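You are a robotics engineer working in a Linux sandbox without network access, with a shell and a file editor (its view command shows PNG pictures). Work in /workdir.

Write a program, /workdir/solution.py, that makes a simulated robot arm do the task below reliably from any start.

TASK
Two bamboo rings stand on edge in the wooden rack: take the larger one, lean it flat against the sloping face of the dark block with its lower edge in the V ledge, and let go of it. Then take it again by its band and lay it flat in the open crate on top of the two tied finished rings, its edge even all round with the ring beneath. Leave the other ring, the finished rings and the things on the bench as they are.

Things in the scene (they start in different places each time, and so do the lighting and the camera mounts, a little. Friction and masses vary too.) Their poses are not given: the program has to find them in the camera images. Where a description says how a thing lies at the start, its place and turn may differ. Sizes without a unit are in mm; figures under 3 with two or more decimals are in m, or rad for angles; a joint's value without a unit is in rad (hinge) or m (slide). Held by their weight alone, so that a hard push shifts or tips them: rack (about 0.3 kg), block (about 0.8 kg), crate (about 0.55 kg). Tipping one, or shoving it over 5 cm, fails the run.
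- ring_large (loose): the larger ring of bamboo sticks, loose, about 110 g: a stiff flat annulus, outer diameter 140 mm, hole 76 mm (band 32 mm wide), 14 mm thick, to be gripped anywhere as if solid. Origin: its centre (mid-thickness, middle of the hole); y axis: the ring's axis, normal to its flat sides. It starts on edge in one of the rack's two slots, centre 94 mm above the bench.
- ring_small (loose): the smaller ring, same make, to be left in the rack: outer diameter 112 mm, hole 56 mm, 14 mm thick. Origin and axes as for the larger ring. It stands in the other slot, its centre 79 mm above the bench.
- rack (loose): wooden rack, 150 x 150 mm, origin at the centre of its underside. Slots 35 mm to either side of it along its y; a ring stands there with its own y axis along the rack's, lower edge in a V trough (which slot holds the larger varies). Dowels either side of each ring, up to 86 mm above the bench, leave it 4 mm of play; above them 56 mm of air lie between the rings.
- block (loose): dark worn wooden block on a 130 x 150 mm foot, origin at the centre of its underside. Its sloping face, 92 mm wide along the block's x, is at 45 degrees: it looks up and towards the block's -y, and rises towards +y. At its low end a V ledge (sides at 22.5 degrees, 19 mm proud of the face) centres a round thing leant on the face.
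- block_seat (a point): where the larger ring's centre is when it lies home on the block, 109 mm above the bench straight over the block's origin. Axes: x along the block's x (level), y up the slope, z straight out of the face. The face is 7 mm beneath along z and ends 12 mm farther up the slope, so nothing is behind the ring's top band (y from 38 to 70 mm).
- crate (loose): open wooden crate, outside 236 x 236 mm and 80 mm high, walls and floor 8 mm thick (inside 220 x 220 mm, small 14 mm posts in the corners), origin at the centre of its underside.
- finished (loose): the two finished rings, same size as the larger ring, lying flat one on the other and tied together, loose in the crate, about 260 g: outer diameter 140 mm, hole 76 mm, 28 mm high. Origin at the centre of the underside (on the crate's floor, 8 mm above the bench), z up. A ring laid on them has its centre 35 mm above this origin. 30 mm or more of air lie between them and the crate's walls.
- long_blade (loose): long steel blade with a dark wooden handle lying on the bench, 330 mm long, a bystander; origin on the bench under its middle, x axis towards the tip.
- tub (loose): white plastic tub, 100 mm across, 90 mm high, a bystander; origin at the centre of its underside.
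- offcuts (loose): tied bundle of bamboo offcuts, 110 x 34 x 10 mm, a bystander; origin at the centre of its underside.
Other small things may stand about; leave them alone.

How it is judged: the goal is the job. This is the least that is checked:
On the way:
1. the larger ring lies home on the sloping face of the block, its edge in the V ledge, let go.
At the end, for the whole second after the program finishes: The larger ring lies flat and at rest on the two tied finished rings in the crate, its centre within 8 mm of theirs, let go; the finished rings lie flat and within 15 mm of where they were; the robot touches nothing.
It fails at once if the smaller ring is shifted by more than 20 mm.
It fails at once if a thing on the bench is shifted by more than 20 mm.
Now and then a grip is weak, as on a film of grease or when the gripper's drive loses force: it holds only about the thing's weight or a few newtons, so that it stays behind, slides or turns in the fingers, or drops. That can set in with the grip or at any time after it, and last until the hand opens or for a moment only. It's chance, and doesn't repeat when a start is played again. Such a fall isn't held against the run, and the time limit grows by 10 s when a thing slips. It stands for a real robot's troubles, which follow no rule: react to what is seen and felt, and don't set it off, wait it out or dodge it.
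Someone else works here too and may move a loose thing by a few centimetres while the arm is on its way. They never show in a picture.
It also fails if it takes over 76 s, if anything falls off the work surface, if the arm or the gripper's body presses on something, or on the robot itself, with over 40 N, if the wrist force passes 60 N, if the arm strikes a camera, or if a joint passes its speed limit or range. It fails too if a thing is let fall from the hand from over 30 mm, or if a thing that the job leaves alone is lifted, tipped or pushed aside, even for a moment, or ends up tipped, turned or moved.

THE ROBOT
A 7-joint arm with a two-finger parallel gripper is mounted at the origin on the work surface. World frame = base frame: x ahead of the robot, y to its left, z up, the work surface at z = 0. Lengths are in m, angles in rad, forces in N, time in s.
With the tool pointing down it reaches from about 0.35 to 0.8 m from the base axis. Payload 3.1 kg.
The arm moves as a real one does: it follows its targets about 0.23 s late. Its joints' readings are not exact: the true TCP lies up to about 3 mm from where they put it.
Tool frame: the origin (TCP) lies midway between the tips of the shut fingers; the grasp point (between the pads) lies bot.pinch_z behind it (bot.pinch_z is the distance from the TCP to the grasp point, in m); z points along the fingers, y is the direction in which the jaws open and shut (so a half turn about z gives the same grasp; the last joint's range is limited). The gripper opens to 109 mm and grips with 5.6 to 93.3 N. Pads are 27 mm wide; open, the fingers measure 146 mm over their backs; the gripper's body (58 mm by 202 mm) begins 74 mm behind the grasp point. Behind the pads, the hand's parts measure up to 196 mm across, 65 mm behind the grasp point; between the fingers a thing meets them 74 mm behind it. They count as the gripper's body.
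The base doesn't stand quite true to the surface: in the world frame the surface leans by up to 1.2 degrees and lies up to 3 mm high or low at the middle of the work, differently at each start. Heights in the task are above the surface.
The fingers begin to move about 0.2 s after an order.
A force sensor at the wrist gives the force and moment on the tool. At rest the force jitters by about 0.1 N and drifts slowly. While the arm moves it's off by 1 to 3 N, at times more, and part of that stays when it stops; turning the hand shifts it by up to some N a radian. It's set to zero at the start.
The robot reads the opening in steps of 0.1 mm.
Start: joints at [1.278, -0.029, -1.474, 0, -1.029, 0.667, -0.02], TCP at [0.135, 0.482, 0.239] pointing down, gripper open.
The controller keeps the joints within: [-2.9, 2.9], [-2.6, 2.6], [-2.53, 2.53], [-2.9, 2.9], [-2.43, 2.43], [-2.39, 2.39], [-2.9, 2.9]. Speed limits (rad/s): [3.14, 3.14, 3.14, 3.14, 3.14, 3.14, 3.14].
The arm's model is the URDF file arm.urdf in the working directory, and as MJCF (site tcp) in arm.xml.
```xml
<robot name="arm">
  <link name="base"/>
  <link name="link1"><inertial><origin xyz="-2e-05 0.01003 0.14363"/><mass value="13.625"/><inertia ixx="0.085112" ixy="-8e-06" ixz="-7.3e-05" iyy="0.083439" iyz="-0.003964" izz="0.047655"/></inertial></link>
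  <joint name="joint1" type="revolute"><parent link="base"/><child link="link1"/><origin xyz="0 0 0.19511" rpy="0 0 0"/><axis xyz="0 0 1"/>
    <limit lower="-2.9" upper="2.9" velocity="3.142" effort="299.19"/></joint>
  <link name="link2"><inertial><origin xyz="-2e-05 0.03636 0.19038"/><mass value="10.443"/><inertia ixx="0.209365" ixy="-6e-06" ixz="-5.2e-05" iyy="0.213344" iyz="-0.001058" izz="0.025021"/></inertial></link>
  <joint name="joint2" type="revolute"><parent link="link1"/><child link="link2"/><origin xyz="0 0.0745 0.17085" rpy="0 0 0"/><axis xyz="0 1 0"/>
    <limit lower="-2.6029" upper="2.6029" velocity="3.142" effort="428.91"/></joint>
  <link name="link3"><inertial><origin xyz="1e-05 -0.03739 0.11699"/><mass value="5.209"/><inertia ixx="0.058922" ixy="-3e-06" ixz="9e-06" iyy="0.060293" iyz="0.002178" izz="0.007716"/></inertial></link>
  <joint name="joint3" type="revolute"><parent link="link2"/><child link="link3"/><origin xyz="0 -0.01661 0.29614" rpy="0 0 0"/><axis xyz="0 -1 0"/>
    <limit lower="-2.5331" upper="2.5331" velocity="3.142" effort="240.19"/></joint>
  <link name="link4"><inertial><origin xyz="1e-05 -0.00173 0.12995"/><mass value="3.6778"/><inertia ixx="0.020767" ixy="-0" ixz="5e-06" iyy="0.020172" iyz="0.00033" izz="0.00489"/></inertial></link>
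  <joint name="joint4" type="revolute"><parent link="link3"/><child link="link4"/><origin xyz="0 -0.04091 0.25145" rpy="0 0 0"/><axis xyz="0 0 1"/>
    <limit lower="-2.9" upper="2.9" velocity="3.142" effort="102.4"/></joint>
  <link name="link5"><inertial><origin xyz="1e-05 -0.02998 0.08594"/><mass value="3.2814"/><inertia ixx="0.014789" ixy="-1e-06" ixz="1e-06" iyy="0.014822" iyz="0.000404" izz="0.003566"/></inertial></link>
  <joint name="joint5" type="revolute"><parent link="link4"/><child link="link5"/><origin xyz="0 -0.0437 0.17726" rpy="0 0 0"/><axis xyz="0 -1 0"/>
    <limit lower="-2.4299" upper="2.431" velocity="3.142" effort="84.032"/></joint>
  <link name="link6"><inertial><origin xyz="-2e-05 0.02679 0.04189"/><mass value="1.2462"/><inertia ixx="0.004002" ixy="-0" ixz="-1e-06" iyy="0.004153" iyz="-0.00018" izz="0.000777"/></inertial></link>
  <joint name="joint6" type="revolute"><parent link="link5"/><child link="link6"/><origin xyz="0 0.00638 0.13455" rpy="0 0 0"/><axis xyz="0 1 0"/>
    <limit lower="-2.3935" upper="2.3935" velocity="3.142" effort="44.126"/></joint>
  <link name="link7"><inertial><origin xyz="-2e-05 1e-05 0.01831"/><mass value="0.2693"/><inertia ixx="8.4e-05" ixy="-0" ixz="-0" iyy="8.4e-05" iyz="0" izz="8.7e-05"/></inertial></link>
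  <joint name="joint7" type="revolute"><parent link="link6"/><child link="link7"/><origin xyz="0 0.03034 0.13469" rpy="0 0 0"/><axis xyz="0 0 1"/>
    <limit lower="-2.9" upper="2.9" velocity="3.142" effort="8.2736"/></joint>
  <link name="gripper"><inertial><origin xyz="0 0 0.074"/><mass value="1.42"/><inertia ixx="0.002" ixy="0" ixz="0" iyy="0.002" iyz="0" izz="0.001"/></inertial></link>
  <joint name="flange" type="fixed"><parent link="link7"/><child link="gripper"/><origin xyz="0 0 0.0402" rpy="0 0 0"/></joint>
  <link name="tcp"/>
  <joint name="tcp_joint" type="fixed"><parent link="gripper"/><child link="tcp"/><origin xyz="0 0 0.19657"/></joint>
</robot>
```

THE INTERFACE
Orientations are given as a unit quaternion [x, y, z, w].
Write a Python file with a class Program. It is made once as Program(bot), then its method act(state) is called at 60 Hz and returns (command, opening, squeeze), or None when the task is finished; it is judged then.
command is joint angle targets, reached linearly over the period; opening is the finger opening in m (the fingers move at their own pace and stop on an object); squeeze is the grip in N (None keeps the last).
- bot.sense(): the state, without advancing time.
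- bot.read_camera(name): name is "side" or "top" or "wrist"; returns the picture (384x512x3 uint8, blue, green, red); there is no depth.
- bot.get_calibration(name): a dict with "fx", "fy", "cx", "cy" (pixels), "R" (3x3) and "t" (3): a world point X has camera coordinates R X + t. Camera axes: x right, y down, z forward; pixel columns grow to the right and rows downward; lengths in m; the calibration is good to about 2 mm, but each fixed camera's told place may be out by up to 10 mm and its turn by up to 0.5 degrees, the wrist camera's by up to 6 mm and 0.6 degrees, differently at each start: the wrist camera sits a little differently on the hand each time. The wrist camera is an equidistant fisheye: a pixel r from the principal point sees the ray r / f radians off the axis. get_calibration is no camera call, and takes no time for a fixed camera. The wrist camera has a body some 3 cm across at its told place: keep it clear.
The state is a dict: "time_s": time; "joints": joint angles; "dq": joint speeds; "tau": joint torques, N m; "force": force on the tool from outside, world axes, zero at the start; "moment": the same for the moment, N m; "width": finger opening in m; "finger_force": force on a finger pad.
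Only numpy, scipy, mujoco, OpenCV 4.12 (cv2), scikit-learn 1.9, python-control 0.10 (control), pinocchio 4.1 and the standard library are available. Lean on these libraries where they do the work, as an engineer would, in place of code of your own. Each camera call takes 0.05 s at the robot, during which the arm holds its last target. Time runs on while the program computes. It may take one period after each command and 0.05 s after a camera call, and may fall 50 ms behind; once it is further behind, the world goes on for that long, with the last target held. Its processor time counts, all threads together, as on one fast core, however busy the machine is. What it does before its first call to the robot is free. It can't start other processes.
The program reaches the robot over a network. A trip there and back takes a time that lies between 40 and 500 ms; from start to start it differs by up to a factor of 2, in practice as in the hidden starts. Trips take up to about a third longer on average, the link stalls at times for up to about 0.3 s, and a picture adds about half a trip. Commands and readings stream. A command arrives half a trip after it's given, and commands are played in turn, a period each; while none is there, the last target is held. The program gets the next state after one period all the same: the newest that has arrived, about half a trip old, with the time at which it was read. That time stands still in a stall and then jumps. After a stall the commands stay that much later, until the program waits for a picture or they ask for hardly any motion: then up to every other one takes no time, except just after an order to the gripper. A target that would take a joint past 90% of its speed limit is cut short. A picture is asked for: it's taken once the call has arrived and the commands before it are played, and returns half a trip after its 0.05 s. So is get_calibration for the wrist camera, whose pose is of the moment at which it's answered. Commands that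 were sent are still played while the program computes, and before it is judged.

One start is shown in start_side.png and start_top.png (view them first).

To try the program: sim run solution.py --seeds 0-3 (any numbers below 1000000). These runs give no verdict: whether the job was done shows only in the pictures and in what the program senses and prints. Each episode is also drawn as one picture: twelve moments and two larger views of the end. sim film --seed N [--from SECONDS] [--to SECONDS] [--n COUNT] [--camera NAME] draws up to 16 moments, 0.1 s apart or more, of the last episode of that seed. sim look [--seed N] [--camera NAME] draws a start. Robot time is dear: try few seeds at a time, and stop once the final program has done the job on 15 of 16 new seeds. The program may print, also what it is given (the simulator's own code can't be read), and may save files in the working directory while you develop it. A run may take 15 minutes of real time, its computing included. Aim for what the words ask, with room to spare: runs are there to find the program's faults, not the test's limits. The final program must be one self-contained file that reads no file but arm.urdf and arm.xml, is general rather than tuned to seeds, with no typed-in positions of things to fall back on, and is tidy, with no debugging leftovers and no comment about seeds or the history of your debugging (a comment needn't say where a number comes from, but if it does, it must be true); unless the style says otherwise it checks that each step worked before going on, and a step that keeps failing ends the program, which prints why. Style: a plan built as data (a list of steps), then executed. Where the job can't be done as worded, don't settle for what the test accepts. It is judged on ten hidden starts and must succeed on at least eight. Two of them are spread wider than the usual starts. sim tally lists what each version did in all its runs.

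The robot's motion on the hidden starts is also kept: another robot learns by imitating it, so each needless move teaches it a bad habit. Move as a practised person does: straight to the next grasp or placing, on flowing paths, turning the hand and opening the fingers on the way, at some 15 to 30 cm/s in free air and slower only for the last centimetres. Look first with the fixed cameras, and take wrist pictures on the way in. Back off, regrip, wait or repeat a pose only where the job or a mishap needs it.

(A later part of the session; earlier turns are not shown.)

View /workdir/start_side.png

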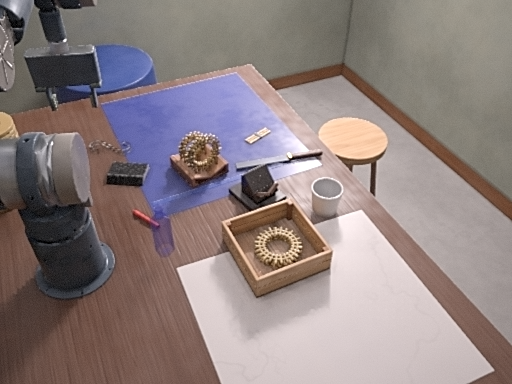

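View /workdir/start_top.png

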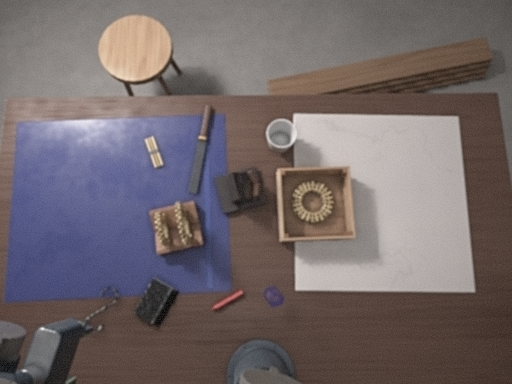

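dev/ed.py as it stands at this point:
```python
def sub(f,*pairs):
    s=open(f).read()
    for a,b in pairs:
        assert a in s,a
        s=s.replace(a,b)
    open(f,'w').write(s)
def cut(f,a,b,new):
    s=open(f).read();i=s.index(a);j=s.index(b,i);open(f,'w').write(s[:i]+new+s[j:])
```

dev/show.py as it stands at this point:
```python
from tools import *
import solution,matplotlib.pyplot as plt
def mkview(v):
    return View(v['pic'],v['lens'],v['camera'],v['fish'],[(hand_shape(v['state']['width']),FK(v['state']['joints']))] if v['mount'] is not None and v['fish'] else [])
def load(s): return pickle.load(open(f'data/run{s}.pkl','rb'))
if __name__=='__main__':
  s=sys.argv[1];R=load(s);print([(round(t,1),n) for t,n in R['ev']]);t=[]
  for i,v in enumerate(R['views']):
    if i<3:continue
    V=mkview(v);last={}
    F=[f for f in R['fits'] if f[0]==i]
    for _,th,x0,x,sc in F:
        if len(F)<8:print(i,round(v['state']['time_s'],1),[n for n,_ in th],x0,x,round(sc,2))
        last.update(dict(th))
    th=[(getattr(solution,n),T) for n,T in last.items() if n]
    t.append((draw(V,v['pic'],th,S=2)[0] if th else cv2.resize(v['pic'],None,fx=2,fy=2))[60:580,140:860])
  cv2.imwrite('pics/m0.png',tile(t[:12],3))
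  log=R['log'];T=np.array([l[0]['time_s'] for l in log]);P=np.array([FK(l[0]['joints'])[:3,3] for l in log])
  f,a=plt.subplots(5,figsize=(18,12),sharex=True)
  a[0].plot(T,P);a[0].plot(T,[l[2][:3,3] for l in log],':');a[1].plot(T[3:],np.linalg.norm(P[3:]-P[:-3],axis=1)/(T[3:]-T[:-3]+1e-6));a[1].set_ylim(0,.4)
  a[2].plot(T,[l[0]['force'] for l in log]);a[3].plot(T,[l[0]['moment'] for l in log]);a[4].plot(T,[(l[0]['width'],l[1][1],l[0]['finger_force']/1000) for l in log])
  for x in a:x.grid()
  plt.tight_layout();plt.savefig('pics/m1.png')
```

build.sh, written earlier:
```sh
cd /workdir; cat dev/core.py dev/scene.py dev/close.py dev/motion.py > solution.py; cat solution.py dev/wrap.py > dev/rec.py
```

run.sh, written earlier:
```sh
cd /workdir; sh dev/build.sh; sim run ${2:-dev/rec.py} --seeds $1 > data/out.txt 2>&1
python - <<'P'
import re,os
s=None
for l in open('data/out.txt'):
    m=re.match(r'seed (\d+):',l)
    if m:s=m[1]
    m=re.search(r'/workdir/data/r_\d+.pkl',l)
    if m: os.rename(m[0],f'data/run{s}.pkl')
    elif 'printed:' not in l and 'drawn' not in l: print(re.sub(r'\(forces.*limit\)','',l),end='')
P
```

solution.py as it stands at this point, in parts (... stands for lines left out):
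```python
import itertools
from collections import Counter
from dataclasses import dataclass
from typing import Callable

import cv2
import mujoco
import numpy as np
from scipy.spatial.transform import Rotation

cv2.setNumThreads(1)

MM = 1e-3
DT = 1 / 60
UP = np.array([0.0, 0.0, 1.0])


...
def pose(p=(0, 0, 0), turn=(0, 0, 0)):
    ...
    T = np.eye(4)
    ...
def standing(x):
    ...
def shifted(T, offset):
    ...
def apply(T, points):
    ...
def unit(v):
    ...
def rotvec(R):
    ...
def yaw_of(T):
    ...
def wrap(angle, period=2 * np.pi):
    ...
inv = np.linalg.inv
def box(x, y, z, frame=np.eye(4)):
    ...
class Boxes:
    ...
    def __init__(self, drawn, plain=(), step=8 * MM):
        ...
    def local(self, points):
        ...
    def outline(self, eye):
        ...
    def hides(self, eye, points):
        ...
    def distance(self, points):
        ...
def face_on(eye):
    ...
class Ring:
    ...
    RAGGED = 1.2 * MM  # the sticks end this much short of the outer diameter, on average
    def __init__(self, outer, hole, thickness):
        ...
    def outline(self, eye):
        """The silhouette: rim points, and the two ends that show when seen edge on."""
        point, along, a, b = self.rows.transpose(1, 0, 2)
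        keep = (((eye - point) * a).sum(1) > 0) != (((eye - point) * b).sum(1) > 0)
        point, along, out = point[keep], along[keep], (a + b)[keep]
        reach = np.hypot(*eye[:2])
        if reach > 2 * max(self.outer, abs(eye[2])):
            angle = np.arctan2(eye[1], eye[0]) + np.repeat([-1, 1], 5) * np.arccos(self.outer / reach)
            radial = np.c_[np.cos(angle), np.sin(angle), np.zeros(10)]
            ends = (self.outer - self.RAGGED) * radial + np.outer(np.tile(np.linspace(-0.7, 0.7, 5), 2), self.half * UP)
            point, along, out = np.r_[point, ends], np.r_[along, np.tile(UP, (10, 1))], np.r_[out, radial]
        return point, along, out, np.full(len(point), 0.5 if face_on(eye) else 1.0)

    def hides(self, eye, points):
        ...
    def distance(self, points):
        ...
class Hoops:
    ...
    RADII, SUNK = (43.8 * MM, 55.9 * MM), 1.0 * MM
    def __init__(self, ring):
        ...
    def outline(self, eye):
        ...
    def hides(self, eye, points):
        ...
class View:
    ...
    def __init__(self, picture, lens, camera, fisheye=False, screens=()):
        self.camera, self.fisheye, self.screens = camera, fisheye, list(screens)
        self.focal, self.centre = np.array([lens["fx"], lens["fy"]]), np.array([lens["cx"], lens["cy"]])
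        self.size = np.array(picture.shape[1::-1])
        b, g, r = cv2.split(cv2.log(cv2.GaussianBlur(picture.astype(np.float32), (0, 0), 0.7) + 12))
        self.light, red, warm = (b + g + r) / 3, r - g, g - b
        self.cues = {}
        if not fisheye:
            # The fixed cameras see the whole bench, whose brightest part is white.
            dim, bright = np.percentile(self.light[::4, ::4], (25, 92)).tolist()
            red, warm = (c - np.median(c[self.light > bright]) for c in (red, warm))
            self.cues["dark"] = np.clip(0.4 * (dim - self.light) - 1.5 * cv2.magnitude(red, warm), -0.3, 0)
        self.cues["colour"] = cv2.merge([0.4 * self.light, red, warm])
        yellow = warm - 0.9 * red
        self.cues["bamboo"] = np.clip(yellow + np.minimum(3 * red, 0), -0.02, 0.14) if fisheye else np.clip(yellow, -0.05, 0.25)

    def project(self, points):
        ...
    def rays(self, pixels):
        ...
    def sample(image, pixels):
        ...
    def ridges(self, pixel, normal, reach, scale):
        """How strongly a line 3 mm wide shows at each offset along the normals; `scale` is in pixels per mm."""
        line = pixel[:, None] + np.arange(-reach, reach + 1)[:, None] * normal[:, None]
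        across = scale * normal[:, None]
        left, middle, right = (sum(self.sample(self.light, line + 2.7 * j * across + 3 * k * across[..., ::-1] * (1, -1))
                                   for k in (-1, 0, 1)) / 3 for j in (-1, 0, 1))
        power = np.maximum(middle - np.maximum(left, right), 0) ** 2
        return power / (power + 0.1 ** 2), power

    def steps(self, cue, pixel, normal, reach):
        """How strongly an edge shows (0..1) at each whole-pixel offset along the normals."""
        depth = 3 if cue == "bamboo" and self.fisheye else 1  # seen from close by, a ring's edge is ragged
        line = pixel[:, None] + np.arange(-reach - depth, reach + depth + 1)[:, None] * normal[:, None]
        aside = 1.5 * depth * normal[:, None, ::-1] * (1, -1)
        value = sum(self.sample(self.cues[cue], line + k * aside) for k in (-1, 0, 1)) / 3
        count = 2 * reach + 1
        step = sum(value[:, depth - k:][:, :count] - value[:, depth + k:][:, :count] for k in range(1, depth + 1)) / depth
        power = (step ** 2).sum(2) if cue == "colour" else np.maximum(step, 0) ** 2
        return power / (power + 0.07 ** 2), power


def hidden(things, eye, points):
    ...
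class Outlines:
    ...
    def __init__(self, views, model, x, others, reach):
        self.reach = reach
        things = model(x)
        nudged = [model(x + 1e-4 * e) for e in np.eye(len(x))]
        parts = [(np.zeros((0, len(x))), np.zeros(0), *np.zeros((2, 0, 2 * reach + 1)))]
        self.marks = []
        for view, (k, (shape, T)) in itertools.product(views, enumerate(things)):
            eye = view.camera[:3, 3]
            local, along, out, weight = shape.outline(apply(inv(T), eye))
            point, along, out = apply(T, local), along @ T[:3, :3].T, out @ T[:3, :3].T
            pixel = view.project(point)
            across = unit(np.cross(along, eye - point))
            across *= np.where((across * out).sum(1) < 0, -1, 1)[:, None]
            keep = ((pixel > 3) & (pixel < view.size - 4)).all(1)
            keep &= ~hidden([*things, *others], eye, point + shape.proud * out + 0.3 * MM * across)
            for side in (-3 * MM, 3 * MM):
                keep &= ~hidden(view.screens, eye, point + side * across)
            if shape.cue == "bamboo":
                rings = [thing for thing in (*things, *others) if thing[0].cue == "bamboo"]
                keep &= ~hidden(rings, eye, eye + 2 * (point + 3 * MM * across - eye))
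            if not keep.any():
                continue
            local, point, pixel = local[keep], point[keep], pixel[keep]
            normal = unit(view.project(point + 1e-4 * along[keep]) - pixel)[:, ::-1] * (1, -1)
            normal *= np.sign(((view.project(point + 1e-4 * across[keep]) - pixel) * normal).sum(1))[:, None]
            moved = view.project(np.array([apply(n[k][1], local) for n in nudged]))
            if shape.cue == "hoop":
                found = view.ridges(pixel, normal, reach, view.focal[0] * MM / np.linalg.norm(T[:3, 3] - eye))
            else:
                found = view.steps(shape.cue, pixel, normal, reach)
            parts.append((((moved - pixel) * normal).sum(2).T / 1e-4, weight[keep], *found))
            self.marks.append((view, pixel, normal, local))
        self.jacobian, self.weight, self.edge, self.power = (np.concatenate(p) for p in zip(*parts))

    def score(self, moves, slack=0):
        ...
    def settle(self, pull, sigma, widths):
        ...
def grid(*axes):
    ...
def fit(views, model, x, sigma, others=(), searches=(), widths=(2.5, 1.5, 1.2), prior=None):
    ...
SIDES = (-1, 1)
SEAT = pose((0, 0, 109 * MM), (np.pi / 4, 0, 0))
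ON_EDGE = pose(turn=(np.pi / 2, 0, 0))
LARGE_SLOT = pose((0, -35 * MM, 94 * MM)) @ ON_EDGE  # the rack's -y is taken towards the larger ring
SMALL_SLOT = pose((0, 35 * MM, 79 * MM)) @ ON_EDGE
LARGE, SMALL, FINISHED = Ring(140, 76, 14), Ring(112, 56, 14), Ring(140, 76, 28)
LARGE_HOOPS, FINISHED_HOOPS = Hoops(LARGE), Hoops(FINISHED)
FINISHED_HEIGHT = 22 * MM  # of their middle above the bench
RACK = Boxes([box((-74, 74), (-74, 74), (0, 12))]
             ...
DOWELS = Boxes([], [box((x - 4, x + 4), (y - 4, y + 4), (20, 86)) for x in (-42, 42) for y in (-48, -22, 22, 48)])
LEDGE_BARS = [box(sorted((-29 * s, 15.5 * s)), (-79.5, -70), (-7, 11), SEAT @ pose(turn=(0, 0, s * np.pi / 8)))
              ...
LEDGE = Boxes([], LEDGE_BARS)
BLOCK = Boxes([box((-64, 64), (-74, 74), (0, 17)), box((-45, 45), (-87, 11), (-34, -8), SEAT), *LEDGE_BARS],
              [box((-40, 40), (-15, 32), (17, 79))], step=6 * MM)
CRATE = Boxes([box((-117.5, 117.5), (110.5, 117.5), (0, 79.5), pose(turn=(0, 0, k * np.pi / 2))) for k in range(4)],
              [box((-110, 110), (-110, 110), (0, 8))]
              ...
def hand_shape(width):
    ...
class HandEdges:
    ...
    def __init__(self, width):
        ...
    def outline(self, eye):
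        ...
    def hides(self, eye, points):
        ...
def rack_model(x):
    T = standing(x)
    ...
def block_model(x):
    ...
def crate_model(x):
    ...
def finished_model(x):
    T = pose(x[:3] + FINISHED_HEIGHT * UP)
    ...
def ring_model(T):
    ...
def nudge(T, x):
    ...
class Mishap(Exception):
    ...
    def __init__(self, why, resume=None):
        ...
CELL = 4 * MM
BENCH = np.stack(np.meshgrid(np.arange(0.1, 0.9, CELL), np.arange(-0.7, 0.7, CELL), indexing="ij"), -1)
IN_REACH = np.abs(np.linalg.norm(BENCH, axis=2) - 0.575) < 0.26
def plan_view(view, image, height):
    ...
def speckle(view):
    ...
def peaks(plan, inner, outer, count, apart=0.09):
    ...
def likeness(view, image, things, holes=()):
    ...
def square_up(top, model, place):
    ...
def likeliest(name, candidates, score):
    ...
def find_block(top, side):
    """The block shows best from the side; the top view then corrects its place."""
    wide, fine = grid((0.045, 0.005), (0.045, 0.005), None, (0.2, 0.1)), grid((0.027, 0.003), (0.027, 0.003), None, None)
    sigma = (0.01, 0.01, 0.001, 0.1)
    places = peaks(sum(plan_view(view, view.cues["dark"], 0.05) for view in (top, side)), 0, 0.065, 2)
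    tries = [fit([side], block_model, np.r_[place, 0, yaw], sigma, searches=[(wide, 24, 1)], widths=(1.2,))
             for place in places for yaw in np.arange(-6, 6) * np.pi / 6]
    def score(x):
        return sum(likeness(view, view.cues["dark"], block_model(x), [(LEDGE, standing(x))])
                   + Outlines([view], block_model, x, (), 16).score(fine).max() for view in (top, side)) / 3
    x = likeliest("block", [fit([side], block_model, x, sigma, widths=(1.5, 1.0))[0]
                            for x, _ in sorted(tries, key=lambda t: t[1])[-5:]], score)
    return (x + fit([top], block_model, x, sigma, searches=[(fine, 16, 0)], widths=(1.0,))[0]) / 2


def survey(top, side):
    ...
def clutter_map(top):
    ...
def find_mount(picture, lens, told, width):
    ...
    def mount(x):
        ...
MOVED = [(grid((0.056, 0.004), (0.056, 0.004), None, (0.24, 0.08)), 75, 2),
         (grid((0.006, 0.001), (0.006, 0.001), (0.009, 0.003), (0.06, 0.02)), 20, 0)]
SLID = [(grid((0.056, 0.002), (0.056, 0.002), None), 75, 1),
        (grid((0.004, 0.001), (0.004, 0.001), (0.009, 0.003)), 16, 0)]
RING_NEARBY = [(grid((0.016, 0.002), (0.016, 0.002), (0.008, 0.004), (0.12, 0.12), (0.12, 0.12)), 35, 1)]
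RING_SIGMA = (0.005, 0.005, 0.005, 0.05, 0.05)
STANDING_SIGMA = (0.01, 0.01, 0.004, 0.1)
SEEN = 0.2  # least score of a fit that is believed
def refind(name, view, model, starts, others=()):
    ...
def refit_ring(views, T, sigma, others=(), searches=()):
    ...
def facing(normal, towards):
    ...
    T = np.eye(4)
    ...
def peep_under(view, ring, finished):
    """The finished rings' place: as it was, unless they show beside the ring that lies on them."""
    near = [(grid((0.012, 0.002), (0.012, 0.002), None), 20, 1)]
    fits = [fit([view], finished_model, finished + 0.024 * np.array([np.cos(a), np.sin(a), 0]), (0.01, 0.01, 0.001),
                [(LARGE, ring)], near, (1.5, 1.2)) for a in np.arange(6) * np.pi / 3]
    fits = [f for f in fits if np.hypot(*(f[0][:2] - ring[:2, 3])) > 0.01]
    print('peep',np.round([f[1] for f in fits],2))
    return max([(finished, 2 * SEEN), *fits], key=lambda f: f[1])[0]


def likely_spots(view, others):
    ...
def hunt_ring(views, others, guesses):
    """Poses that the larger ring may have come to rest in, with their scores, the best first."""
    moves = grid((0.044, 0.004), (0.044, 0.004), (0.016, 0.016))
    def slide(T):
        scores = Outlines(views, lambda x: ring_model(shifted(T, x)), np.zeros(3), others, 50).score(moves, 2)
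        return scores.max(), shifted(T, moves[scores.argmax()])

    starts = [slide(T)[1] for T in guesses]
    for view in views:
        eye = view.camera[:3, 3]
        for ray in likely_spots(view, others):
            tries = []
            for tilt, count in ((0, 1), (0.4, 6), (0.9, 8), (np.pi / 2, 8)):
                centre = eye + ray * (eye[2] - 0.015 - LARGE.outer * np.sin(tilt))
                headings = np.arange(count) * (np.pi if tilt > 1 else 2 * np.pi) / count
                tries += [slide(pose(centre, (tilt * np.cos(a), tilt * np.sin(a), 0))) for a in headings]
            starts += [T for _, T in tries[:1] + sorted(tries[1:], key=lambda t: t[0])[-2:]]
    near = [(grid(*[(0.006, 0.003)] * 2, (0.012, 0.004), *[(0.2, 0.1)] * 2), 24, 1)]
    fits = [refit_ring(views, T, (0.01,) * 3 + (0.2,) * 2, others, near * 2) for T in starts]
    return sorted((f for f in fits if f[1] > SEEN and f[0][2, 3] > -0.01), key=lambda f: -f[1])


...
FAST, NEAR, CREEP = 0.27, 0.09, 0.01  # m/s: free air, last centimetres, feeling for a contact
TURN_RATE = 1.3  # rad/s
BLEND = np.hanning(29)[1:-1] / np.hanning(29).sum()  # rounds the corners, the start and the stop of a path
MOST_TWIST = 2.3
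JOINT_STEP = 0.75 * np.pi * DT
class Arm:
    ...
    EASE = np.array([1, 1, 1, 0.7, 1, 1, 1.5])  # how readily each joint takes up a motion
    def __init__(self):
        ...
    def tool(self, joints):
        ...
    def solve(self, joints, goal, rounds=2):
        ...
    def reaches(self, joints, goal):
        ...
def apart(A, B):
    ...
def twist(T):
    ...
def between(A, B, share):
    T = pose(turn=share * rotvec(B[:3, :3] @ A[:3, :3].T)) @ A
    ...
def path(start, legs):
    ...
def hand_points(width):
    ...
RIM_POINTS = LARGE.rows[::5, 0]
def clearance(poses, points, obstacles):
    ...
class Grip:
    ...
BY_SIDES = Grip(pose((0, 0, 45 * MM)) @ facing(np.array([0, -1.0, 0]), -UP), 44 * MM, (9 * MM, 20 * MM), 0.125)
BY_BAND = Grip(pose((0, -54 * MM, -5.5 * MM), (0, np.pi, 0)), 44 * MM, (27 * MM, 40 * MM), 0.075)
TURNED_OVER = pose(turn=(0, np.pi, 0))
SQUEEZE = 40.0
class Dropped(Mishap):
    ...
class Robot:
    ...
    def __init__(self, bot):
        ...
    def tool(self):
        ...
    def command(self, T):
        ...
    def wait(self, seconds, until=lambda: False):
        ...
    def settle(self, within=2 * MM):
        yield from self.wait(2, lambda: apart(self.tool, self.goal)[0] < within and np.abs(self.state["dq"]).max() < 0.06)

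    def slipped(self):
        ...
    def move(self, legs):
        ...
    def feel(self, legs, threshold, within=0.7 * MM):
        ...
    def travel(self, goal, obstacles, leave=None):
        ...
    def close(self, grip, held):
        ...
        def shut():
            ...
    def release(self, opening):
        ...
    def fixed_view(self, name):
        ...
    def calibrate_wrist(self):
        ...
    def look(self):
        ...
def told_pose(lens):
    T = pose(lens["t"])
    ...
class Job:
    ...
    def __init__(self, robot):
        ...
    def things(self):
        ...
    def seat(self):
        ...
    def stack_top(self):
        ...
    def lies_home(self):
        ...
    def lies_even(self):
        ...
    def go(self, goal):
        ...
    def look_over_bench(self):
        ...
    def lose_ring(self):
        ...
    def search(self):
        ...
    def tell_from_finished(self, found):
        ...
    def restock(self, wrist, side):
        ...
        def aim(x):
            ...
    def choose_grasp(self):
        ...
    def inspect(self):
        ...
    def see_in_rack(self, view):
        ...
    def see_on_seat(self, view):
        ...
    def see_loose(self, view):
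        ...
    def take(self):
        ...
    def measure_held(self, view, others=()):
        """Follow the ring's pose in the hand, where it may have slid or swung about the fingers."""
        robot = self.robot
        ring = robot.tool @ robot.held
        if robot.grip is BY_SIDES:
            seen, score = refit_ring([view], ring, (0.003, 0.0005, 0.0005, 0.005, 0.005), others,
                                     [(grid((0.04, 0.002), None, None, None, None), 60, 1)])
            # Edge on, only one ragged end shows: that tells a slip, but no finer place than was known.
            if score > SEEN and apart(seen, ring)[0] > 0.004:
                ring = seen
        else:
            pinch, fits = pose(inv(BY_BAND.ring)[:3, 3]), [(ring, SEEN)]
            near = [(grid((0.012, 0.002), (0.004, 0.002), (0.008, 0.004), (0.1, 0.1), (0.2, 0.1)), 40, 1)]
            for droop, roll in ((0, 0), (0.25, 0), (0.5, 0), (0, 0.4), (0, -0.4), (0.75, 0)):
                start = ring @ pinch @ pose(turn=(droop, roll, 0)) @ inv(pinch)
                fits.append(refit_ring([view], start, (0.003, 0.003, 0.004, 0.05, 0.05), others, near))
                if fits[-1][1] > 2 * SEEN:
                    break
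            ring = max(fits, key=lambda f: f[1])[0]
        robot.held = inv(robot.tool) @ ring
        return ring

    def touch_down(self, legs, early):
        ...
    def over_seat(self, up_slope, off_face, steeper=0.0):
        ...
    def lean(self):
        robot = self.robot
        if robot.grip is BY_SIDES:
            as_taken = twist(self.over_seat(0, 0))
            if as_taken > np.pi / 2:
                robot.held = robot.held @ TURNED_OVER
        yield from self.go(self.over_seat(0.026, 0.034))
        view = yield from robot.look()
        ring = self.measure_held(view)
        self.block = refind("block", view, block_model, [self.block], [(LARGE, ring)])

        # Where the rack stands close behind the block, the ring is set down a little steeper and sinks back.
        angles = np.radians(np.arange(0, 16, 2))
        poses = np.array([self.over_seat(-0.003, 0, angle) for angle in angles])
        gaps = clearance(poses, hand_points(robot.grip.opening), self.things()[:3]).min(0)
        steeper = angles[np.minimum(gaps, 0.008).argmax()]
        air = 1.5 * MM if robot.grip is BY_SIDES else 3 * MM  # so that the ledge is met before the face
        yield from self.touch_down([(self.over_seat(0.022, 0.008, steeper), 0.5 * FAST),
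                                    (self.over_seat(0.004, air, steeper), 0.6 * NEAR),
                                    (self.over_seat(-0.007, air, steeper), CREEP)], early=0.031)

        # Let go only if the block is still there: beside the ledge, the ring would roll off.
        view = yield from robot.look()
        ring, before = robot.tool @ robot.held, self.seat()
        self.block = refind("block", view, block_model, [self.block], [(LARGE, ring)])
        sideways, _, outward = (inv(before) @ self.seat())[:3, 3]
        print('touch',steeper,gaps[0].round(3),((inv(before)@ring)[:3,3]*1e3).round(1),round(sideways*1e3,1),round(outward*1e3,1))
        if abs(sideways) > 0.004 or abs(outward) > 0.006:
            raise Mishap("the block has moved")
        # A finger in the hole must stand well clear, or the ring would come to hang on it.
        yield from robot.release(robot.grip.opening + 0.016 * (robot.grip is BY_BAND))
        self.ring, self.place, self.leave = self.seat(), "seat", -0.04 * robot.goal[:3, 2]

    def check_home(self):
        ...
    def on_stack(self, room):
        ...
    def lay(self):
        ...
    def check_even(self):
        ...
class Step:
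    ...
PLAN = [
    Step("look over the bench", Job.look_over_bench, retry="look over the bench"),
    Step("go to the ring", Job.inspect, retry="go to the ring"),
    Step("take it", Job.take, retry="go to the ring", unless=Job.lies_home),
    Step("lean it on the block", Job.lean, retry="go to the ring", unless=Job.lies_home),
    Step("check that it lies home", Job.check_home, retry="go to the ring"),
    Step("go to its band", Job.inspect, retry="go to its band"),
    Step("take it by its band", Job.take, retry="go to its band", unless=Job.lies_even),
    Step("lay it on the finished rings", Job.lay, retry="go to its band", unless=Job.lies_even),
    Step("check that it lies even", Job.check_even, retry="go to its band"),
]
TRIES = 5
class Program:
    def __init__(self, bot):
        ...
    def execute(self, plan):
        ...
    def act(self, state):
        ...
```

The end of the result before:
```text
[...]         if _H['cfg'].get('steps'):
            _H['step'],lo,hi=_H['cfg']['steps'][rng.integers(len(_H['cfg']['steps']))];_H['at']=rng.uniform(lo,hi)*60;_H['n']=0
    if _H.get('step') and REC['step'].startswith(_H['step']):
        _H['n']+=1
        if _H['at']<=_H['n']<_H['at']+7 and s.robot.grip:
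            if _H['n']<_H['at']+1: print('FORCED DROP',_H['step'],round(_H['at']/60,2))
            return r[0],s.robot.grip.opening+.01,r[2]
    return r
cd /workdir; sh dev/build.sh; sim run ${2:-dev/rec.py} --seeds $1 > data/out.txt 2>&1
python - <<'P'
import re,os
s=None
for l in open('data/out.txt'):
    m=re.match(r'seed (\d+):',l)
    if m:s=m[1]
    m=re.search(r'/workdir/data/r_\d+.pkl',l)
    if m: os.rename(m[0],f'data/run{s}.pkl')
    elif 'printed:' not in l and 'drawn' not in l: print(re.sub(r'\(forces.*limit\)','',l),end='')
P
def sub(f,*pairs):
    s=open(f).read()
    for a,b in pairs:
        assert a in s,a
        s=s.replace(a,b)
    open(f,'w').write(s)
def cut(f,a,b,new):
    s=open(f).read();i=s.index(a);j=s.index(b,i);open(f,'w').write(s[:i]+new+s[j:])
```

```bash
cd /workdir && cat dev/build.sh; grep -n "import" dev/show.py dev/t*.py | head -20; grep -ln marks dev/*.py; awk 'length>120{print FILENAME": "FNR}' dev/core.py dev/scene.py dev/close.py dev/motion.py dev/job.py; ls; sim tally | tail -30
```

```text
cd /workdir; cat dev/core.py dev/scene.py dev/close.py dev/motion.py dev/job.py > solution.py; cat solution.py dev/wrap.py > dev/rec.py
dev/show.py:1:from tools import *
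dev/show.py:2:import solution,matplotlib.pyplot as plt
dev/t1.py:1:from tools import *
dev/t2.py:1:from show import *
dev/t2.py:2:import glob
dev/t3.py:1:from show import *
dev/tools.py:1:import os;os.environ['OMP_NUM_THREADS']='1';os.environ['OPENBLAS_NUM_THREADS']='1'
dev/tools.py:2:import sys,pickle,time;sys.path.insert(0,'/workdir')
dev/tools.py:3:from solution import *
dev/tools.py:17:from kin import fk
dev/cal.py
dev/core.py
dev/rec.py
dev/shapes0.py
dev/tools.py
dev/core.py: 197
dev/core.py: 221
dev/core.py: 233
dev/scene.py: 157
dev/motion.py: 147
dev/job.py: 262
arm.urdf
arm.xml
data
dev
pics
solution.py
start_side.png
start_top.png
version 1, dev/grab.py: 2 runs, on seeds 0-1; peak wrist force 1 N, highest fall 0 mm, largest shift of a thing to be left alone 0 mm
version 2, dev/grab.py: 14 runs, on seeds 2-15; peak wrist force 1 N, highest fall 0 mm, largest shift of a thing to be left alone 0 mm
version 3, dev/survey.py: 1 runs, on seeds 0; peak wrist force 1 N, highest fall 0 mm, largest shift of a thing to be left alone 0 mm
version 4, dev/rec.py: 1 runs, on seeds 0; peak wrist force 1 N, highest fall 0 mm, largest shift of a thing to be left alone 0 mm
version 5, dev/rec.py: 1 runs, on seeds 0; peak wrist force 13 N, highest fall 1 mm, largest shift of a thing to be left alone 1 mm
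version 6, dev/rec.py: 4 runs, on seeds 1-4; peak wrist force 27 N, highest fall 21 mm, largest shift of a thing to be left alone 3 mm
version 7, dev/rec.py: 6 runs, on seeds 4-9; peak wrist force 17 N, highest fall 2 mm, largest shift of a thing to be left alone 2 mm
version 8, dev/rec.py: 6 runs, on seeds 10-15; peak wrist force 16 N, highest fall 155 mm, largest shift of a thing to be left alone 147 mm
The program as it stands hasn't run.
```

```bash
cd /workdir && cat > dev/e.py <<'E'
import sys; sys.path.insert(0,'dev')
from ed import *
import re
sub('dev/core.py',
("import itertools\n",'''"""Takes the larger bamboo ring from the rack, leans it on the block, then lays it on the finished rings.

The things are found by fitting the outlines of simple models to the pictures: roughly with the fixed
cameras, then finely with the wrist camera just before each grasp or placing. The work is the list PLAN
at the end of this file. Each step checks its outcome, and says where to go on from if it did not work.
"""
import itertools
'''),
("""            ends = (self.outer - self.RAGGED) * radial + np.outer(np.tile(np.linspace(-0.7, 0.7, 5), 2), self.half * UP)
""","""            heights = self.half * np.tile(np.linspace(-0.7, 0.7, 5), 2)
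            ends = (self.outer - self.RAGGED) * radial + np.outer(heights, UP)
""") if False else ("XX","XX") if False else ("cv2.setNumThreads(1)","cv2.setNumThreads(1)"),
("""        self.cues["bamboo"] = np.clip(yellow + np.minimum(3 * red, 0), -0.02, 0.14) if fisheye else np.clip(yellow, -0.05, 0.25)
""","""        if fisheye:
            self.cues["bamboo"] = np.clip(yellow + np.minimum(3 * red, 0), -0.02, 0.14)
        else:
            self.cues["bamboo"] = np.clip(yellow, -0.05, 0.25)
"""),
("""        left, middle, right = (sum(self.sample(self.light, line + 2.7 * j * across + 3 * k * across[..., ::-1] * (1, -1))
                                   for k in (-1, 0, 1)) / 3 for j in (-1, 0, 1))
""","""        along = across[..., ::-1] * (1, -1)
        left, middle, right = (sum(self.sample(self.light, line + 2.7 * j * across + 3 * k * along)
                                   for k in (-1, 0, 1)) / 3 for j in (-1, 0, 1))
"""),
("""        step = sum(value[:, depth - k:][:, :count] - value[:, depth + k:][:, :count] for k in range(1, depth + 1)) / depth
""","""        step = sum(value[:, depth - k:][:, :count] - value[:, depth + k:][:, :count]
                   for k in range(1, depth + 1)) / depth
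"""),
("        self.marks = []\n","        self.marks = []  #DEV\n"),
("self.marks.append((view, pixel, normal, local))","self.marks.append((view, pixel, normal, local))  #DEV"))
sub('dev/scene.py',
("""    wide, fine = grid((0.045, 0.005), (0.045, 0.005), None, (0.2, 0.1)), grid((0.027, 0.003), (0.027, 0.003), None, None)
""","""    wide = grid((0.045, 0.005), (0.045, 0.005), None, (0.2, 0.1))
    fine = grid((0.027, 0.003), (0.027, 0.003), None, None)
"""))
sub('dev/close.py',("    print('peep',np.round([f[1] for f in fits],2))\n","    print('peep',np.round([f[1] for f in fits],2))  #DEV\n"),
("if f[1] > SEEN and f[0][2, 3] > -0.01)","if f[1] > 0.8 * SEEN and f[0][2, 3] > -0.01)"))
sub('dev/motion.py',
("""        yield from self.wait(2, lambda: apart(self.tool, self.goal)[0] < within and np.abs(self.state["dq"]).max() < 0.06)
""","""        def still():
            return apart(self.tool, self.goal)[0] < within and np.abs(self.state["dq"]).max() < 0.06
        yield from self.wait(2, still)
"""))
s=open('dev/job.py').read()
s=re.sub(r"(?m)^( +print\('(touch|seat|laid)'.*)$",r"\1  #DEV",s)
open('dev/job.py','w').write(s)
sub('dev/job.py',("""        if robot.grip is BY_SIDES:
            as_taken = twist(self.over_seat(0, 0))
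            if as_taken > np.pi / 2:
                robot.held = robot.held @ TURNED_OVER
""","""        if robot.grip is BY_SIDES and twist(self.over_seat(0, 0)) > np.pi / 2:
            robot.held = robot.held @ TURNED_OVER  # either side of the ring may lie on the face
"""))
open('dev/build.sh','w').write("cd /workdir; cat dev/core.py dev/scene.py dev/close.py dev/motion.py dev/job.py > dev/full.py; grep -v '#DEV' dev/full.py > solution.py; cat dev/full.py dev/wrap.py > dev/rec.py\n")
sub('dev/tools.py',("from solution import *","from full import *"))
sub('dev/show.py',("import solution,","import full as solution,"))
E
python dev/e.py; sh dev/build.sh; awk 'length>120{print FILENAME": "FNR}' solution.py; python -m pyflakes solution.py 2>&1 | head; grep -n print solution.py; sh dev/run.sh 15; sh dev/run.sh 10-11
```

```text
1193:        print(f"Done: the ring lies flat, {off / MM:.1f} mm from the centre of the finished rings.")
1233:                print(f"{self.robot.state['time_s']:.1f} s, {step.name}: {mishap}.")
1236:                    print(f"Giving up: '{step.name}' has failed {TRIES} times.")
seed 15: ran (31.94 s, 2.52 s of it while the program computed)
  peaks : {'wrist_N': 12.98, 'joint_speed': 0.41}
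    touch 0.0 0.03 [ 0.3 -1.3  2. ] 1.0 -0.3
    seat [ 1.9  1.  -1.1]
    FORCED DROP lay 0.58
    16.7 s, lay it on the finished rings: the ring slipped from the fingers.
    laid [ 0.5 -0.3  2.4]
    peep []
    Done: the ring lies flat, 0.8 mm from the centre of the finished rings.
1 run
seed 10: ran (30.03 s, 2.5 s of it while the program computed)
  peaks : {'wrist_N': 13.48, 'joint_speed': 0.4}
    FORCED DROP lean 0.91
    7.4 s, lean it on the block: the ring slipped from the fingers.
    touch 0.0 0.03 [0.3 2.5 2.8] 1.3 -0.9
    seat [ 1.8  1.2 -1.5]
    laid [ 0.4 -0.3  2.1]
    peep []
    Done: the ring lies flat, 0.8 mm from the centre of the finished rings.
seed 11: ran (32.7 s, 2.74 s of it while the program computed)
  peaks : {'wrist_N': 6.01, 'joint_speed': 0.42}
    FORCED DROP lean 1.47
    7.9 s, lean it on the block: the ring slipped from the fingers.
    touch 0.0 0.03 [-0.3  1.4  2.7] -0.2 2.4
    seat [ 0.   2.  -2.7]
    laid [ 0.1 -0.1  5. ]
    peep [0.02]
    Done: the ring lies flat, 1.6 mm from the centre of the finished rings.
2 run
```

```bash
cd /workdir && sh dev/run.sh 14; echo '{}' > dev/drop.json; sh dev/run.sh 2; sim tally | tail -3
```

```text
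seed 14: ran (35.05 s, 2.56 s of it while the program computed)
  peaks : {'wrist_N': 3.82, 'joint_speed': 0.4}
    6.3 s, lean it on the block: the ring slipped from the fingers.
    touch 0.0 0.028 [-0.2 -5.7  1.1] 0.6 -3.0
    seat [ 0.6  0.7 -1.3]
    FORCED DROP lay 0.8
    20.1 s, lay it on the finished rings: the ring slipped from the fingers.
    laid [ 0.2 -0.2  1.9]
    peep [0.01]
    Done: the ring lies flat, 1.0 mm from the centre of the finished rings.
1 run
seed 2: ran (21.75 s, 1.07 s of it while the program computed)
  peaks : {'wrist_N': 3.93, 'joint_speed': 0.4}; upsets: ['block was moved 19 mm at 8.0 s']
    touch 0.06981317007977318 0.001 [0.7 0.9 6.4] -0.7 -3.3
    seat [-0.8  0.8 -1.2]
    laid [ 0.3 -0.1  3. ]
    peep []
    Done: the ring lies flat, 1.0 mm from the centre of the finished rings.
1 run
version 8, dev/rec.py: 6 runs, on seeds 10-15; peak wrist force 16 N, highest fall 155 mm, largest shift of a thing to be left alone 147 mm
version 9, dev/rec.py: 5 runs, on seeds 2,10-11,14-15; peak wrist force 14 N, highest fall 144 mm, largest shift of a thing to be left alone 18 mm
The program as it stands hasn't run.
```

```bash
cd /workdir && cat data/out.txt; sim tally --help 2>&1 | head; python dev/show.py 14 | tail -30
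```

```text
seed 2: ran (21.75 s, 1.07 s of it while the program computed)
  peaks (forces smoothed over 0.04 s; joint_speed as a share of its limit): {'wrist_N': 3.93, 'joint_speed': 0.4}; upsets: ['block was moved 19 mm at 8.0 s']
  printed:
    touch 0.06981317007977318 0.001 [0.7 0.9 6.4] -0.7 -3.3
    seat [-0.8  0.8 -1.2]
    laid [ 0.3 -0.1  3. ]
    peep []
    Done: the ring lies flat, 1.0 mm from the centre of the finished rings.
    /workdir/data/r_76622.pkl
seed 2 drawn, picture: /workdir/pics/film_40_2.png
1 run
usage: sim tally [-h] [program]

positional arguments:
  program

options:
  -h, --help  show this help message and exit
Traceback (most recent call last):
  File "/workdir/dev/show.py", line 7, in <module>
    s=sys.argv[1];R=load(s);print([(round(t,1),n) for t,n in R['ev']]);t=[]
                    ~~~~^^^
  File "/workdir/dev/show.py", line 5, in load
    def load(s): return pickle.load(open(f'data/run{s}.pkl','rb'))
                        ~~~~~~~~~~~^^^^^^^^^^^^^^^^^^^^^^^^^^^^^^^
ModuleNotFoundError: No module named 'program'
```

```bash
cd /workdir && sed -i "s/^def load(s)/sys.modules['program']=solution\ndef load(s)/" dev/show.py && python dev/show.py 14 | tail -32; ls -t pics | head -8
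```

```text
[(0.0, 'look over the bench'), (0.4, 'go to the ring'), (3.4, 'take it'), (5.5, 'lean it on the block'), (6.3, 'go to the ring'), (7.2, 'take it'), (9.2, 'lean it on the block'), (14.3, 'check that it lies home'), (16.8, 'go to its band'), (16.8, 'take it by its band'), (18.4, 'lay it on the finished rings'), (20.1, 'go to its band'), (25.0, 'take it by its band'), (27.3, 'lay it on the finished rings'), (32.2, 'check that it lies even')]
3 3.4 ['RACK', 'LARGE', 'SMALL'] [0.4643 0.2356 0.0001 3.5532] [0.4703 0.2319 0.0003 3.5456] 0.5
3 3.4 ['RACK', 'LARGE', 'SMALL'] [0.4643 0.2356 0.0001 6.6948] [0.4704 0.2321 0.0065 6.6794] 0.36
3 3.4 ['LARGE', 'LARGE_HOOPS'] [0. 0. 0. 0. 0.] [-0.0002 -0.0001 -0.0009  0.0131  0.005 ] 0.4
4 7.2 ['RACK', 'LARGE', 'SMALL'] [0.4703 0.2319 0.0003 3.5456] [0.4703 0.2317 0.0004 3.5457] 0.5
4 7.2 ['RACK', 'LARGE', 'SMALL'] [0.4703 0.2319 0.0003 6.6871] [0.4705 0.232  0.005  6.6843] 0.39
4 7.2 ['LARGE', 'LARGE_HOOPS'] [0. 0. 0. 0. 0.] [-0.0003 -0.0001 -0.0006  0.0091  0.0017] 0.39
5 11.8 ['LARGE', 'LARGE_HOOPS'] [0. 0. 0. 0. 0.] [-0.0015  0.     -0.0002  0.0004  0.0009] 0.43
5 11.8 ['BLOCK'] [ 0.5528  0.0276 -0.0001 -0.032 ] [ 0.5616  0.0306  0.0066 -0.0498] 0.34
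6 13.9 ['BLOCK'] [ 0.5616  0.0306  0.0066 -0.0498] [ 0.5622  0.0306  0.0024 -0.0345] 0.35
7 16.8 ['BLOCK', 'LARGE', 'LARGE_HOOPS'] [ 0.5622  0.0306  0.0024 -0.0345] [ 0.5583  0.026   0.003  -0.0442] 0.48
7 16.8 ['LARGE', 'LARGE_HOOPS'] [0. 0. 0. 0. 0.] [-0.0001 -0.     -0.0006 -0.0112  0.0028] 0.53
7 16.8 ['BLOCK'] [ 0.5583  0.026   0.003  -0.0442] [ 0.5576  0.025   0.003  -0.043 ] 0.34
10 25.0 ['LARGE', 'LARGE_HOOPS'] [0. 0. 0. 0. 0.] [-0.0014 -0.0014  0.0004  0.0218 -0.0364] 0.55
10 25.0 ['LARGE', 'LARGE_HOOPS'] [0. 0. 0. 0. 0.] [ 0.0006  0.0006  0.0012  0.0172 -0.0225] 0.43
11 29.7 ['LARGE', 'LARGE_HOOPS'] [0. 0. 0. 0. 0.] [-0.      0.0013 -0.0001 -0.0203 -0.0058] 0.5
11 29.7 ['FINISHED', 'FINISHED_HOOPS'] [ 0.5747 -0.3614 -0.003 ] [ 0.5755 -0.3607  0.0061] 0.56
11 29.7 ['CRATE'] [ 0.572  -0.3583 -0.003  -1.3484] [ 0.5765 -0.3518  0.0061 -1.3511] 0.42
12 33.6 ['LARGE', 'LARGE_HOOPS'] [0. 0. 0. 0. 0.] [ 0.0008 -0.0005  0.003  -0.0065 -0.0597] 0.53
12 33.6 ['FINISHED', 'FINISHED_HOOPS'] [ 0.5995 -0.3607  0.0061] [ 0.5782 -0.3581  0.0061] 0.22
12 33.6 ['FINISHED', 'FINISHED_HOOPS'] [ 0.5875 -0.3399  0.0061] [ 0.5767 -0.3573  0.0061] 0.22
12 33.6 ['FINISHED', 'FINISHED_HOOPS'] [ 0.5635 -0.3399  0.0061] [ 0.5732 -0.3553  0.0059] 0.13
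12 33.6 ['FINISHED', 'FINISHED_HOOPS'] [ 0.5515 -0.3607  0.0061] [ 0.5698 -0.367   0.0061] 0.05
12 33.6 ['FINISHED', 'FINISHED_HOOPS'] [ 0.5635 -0.3815  0.0061] [ 0.5707 -0.3728  0.0061] 0.01
12 33.6 ['FINISHED', 'FINISHED_HOOPS'] [ 0.5875 -0.3815  0.0061] [ 0.5732 -0.3669  0.0061] 0.12
m1.png
m0.png
film_40_2.png
film_39_14.png
film_38_11.png
film_38_10.png
film_36_15.png
f15.png
```

View /workdir/pics/film_39_14.png

View /workdir/pics/film_36_15.png

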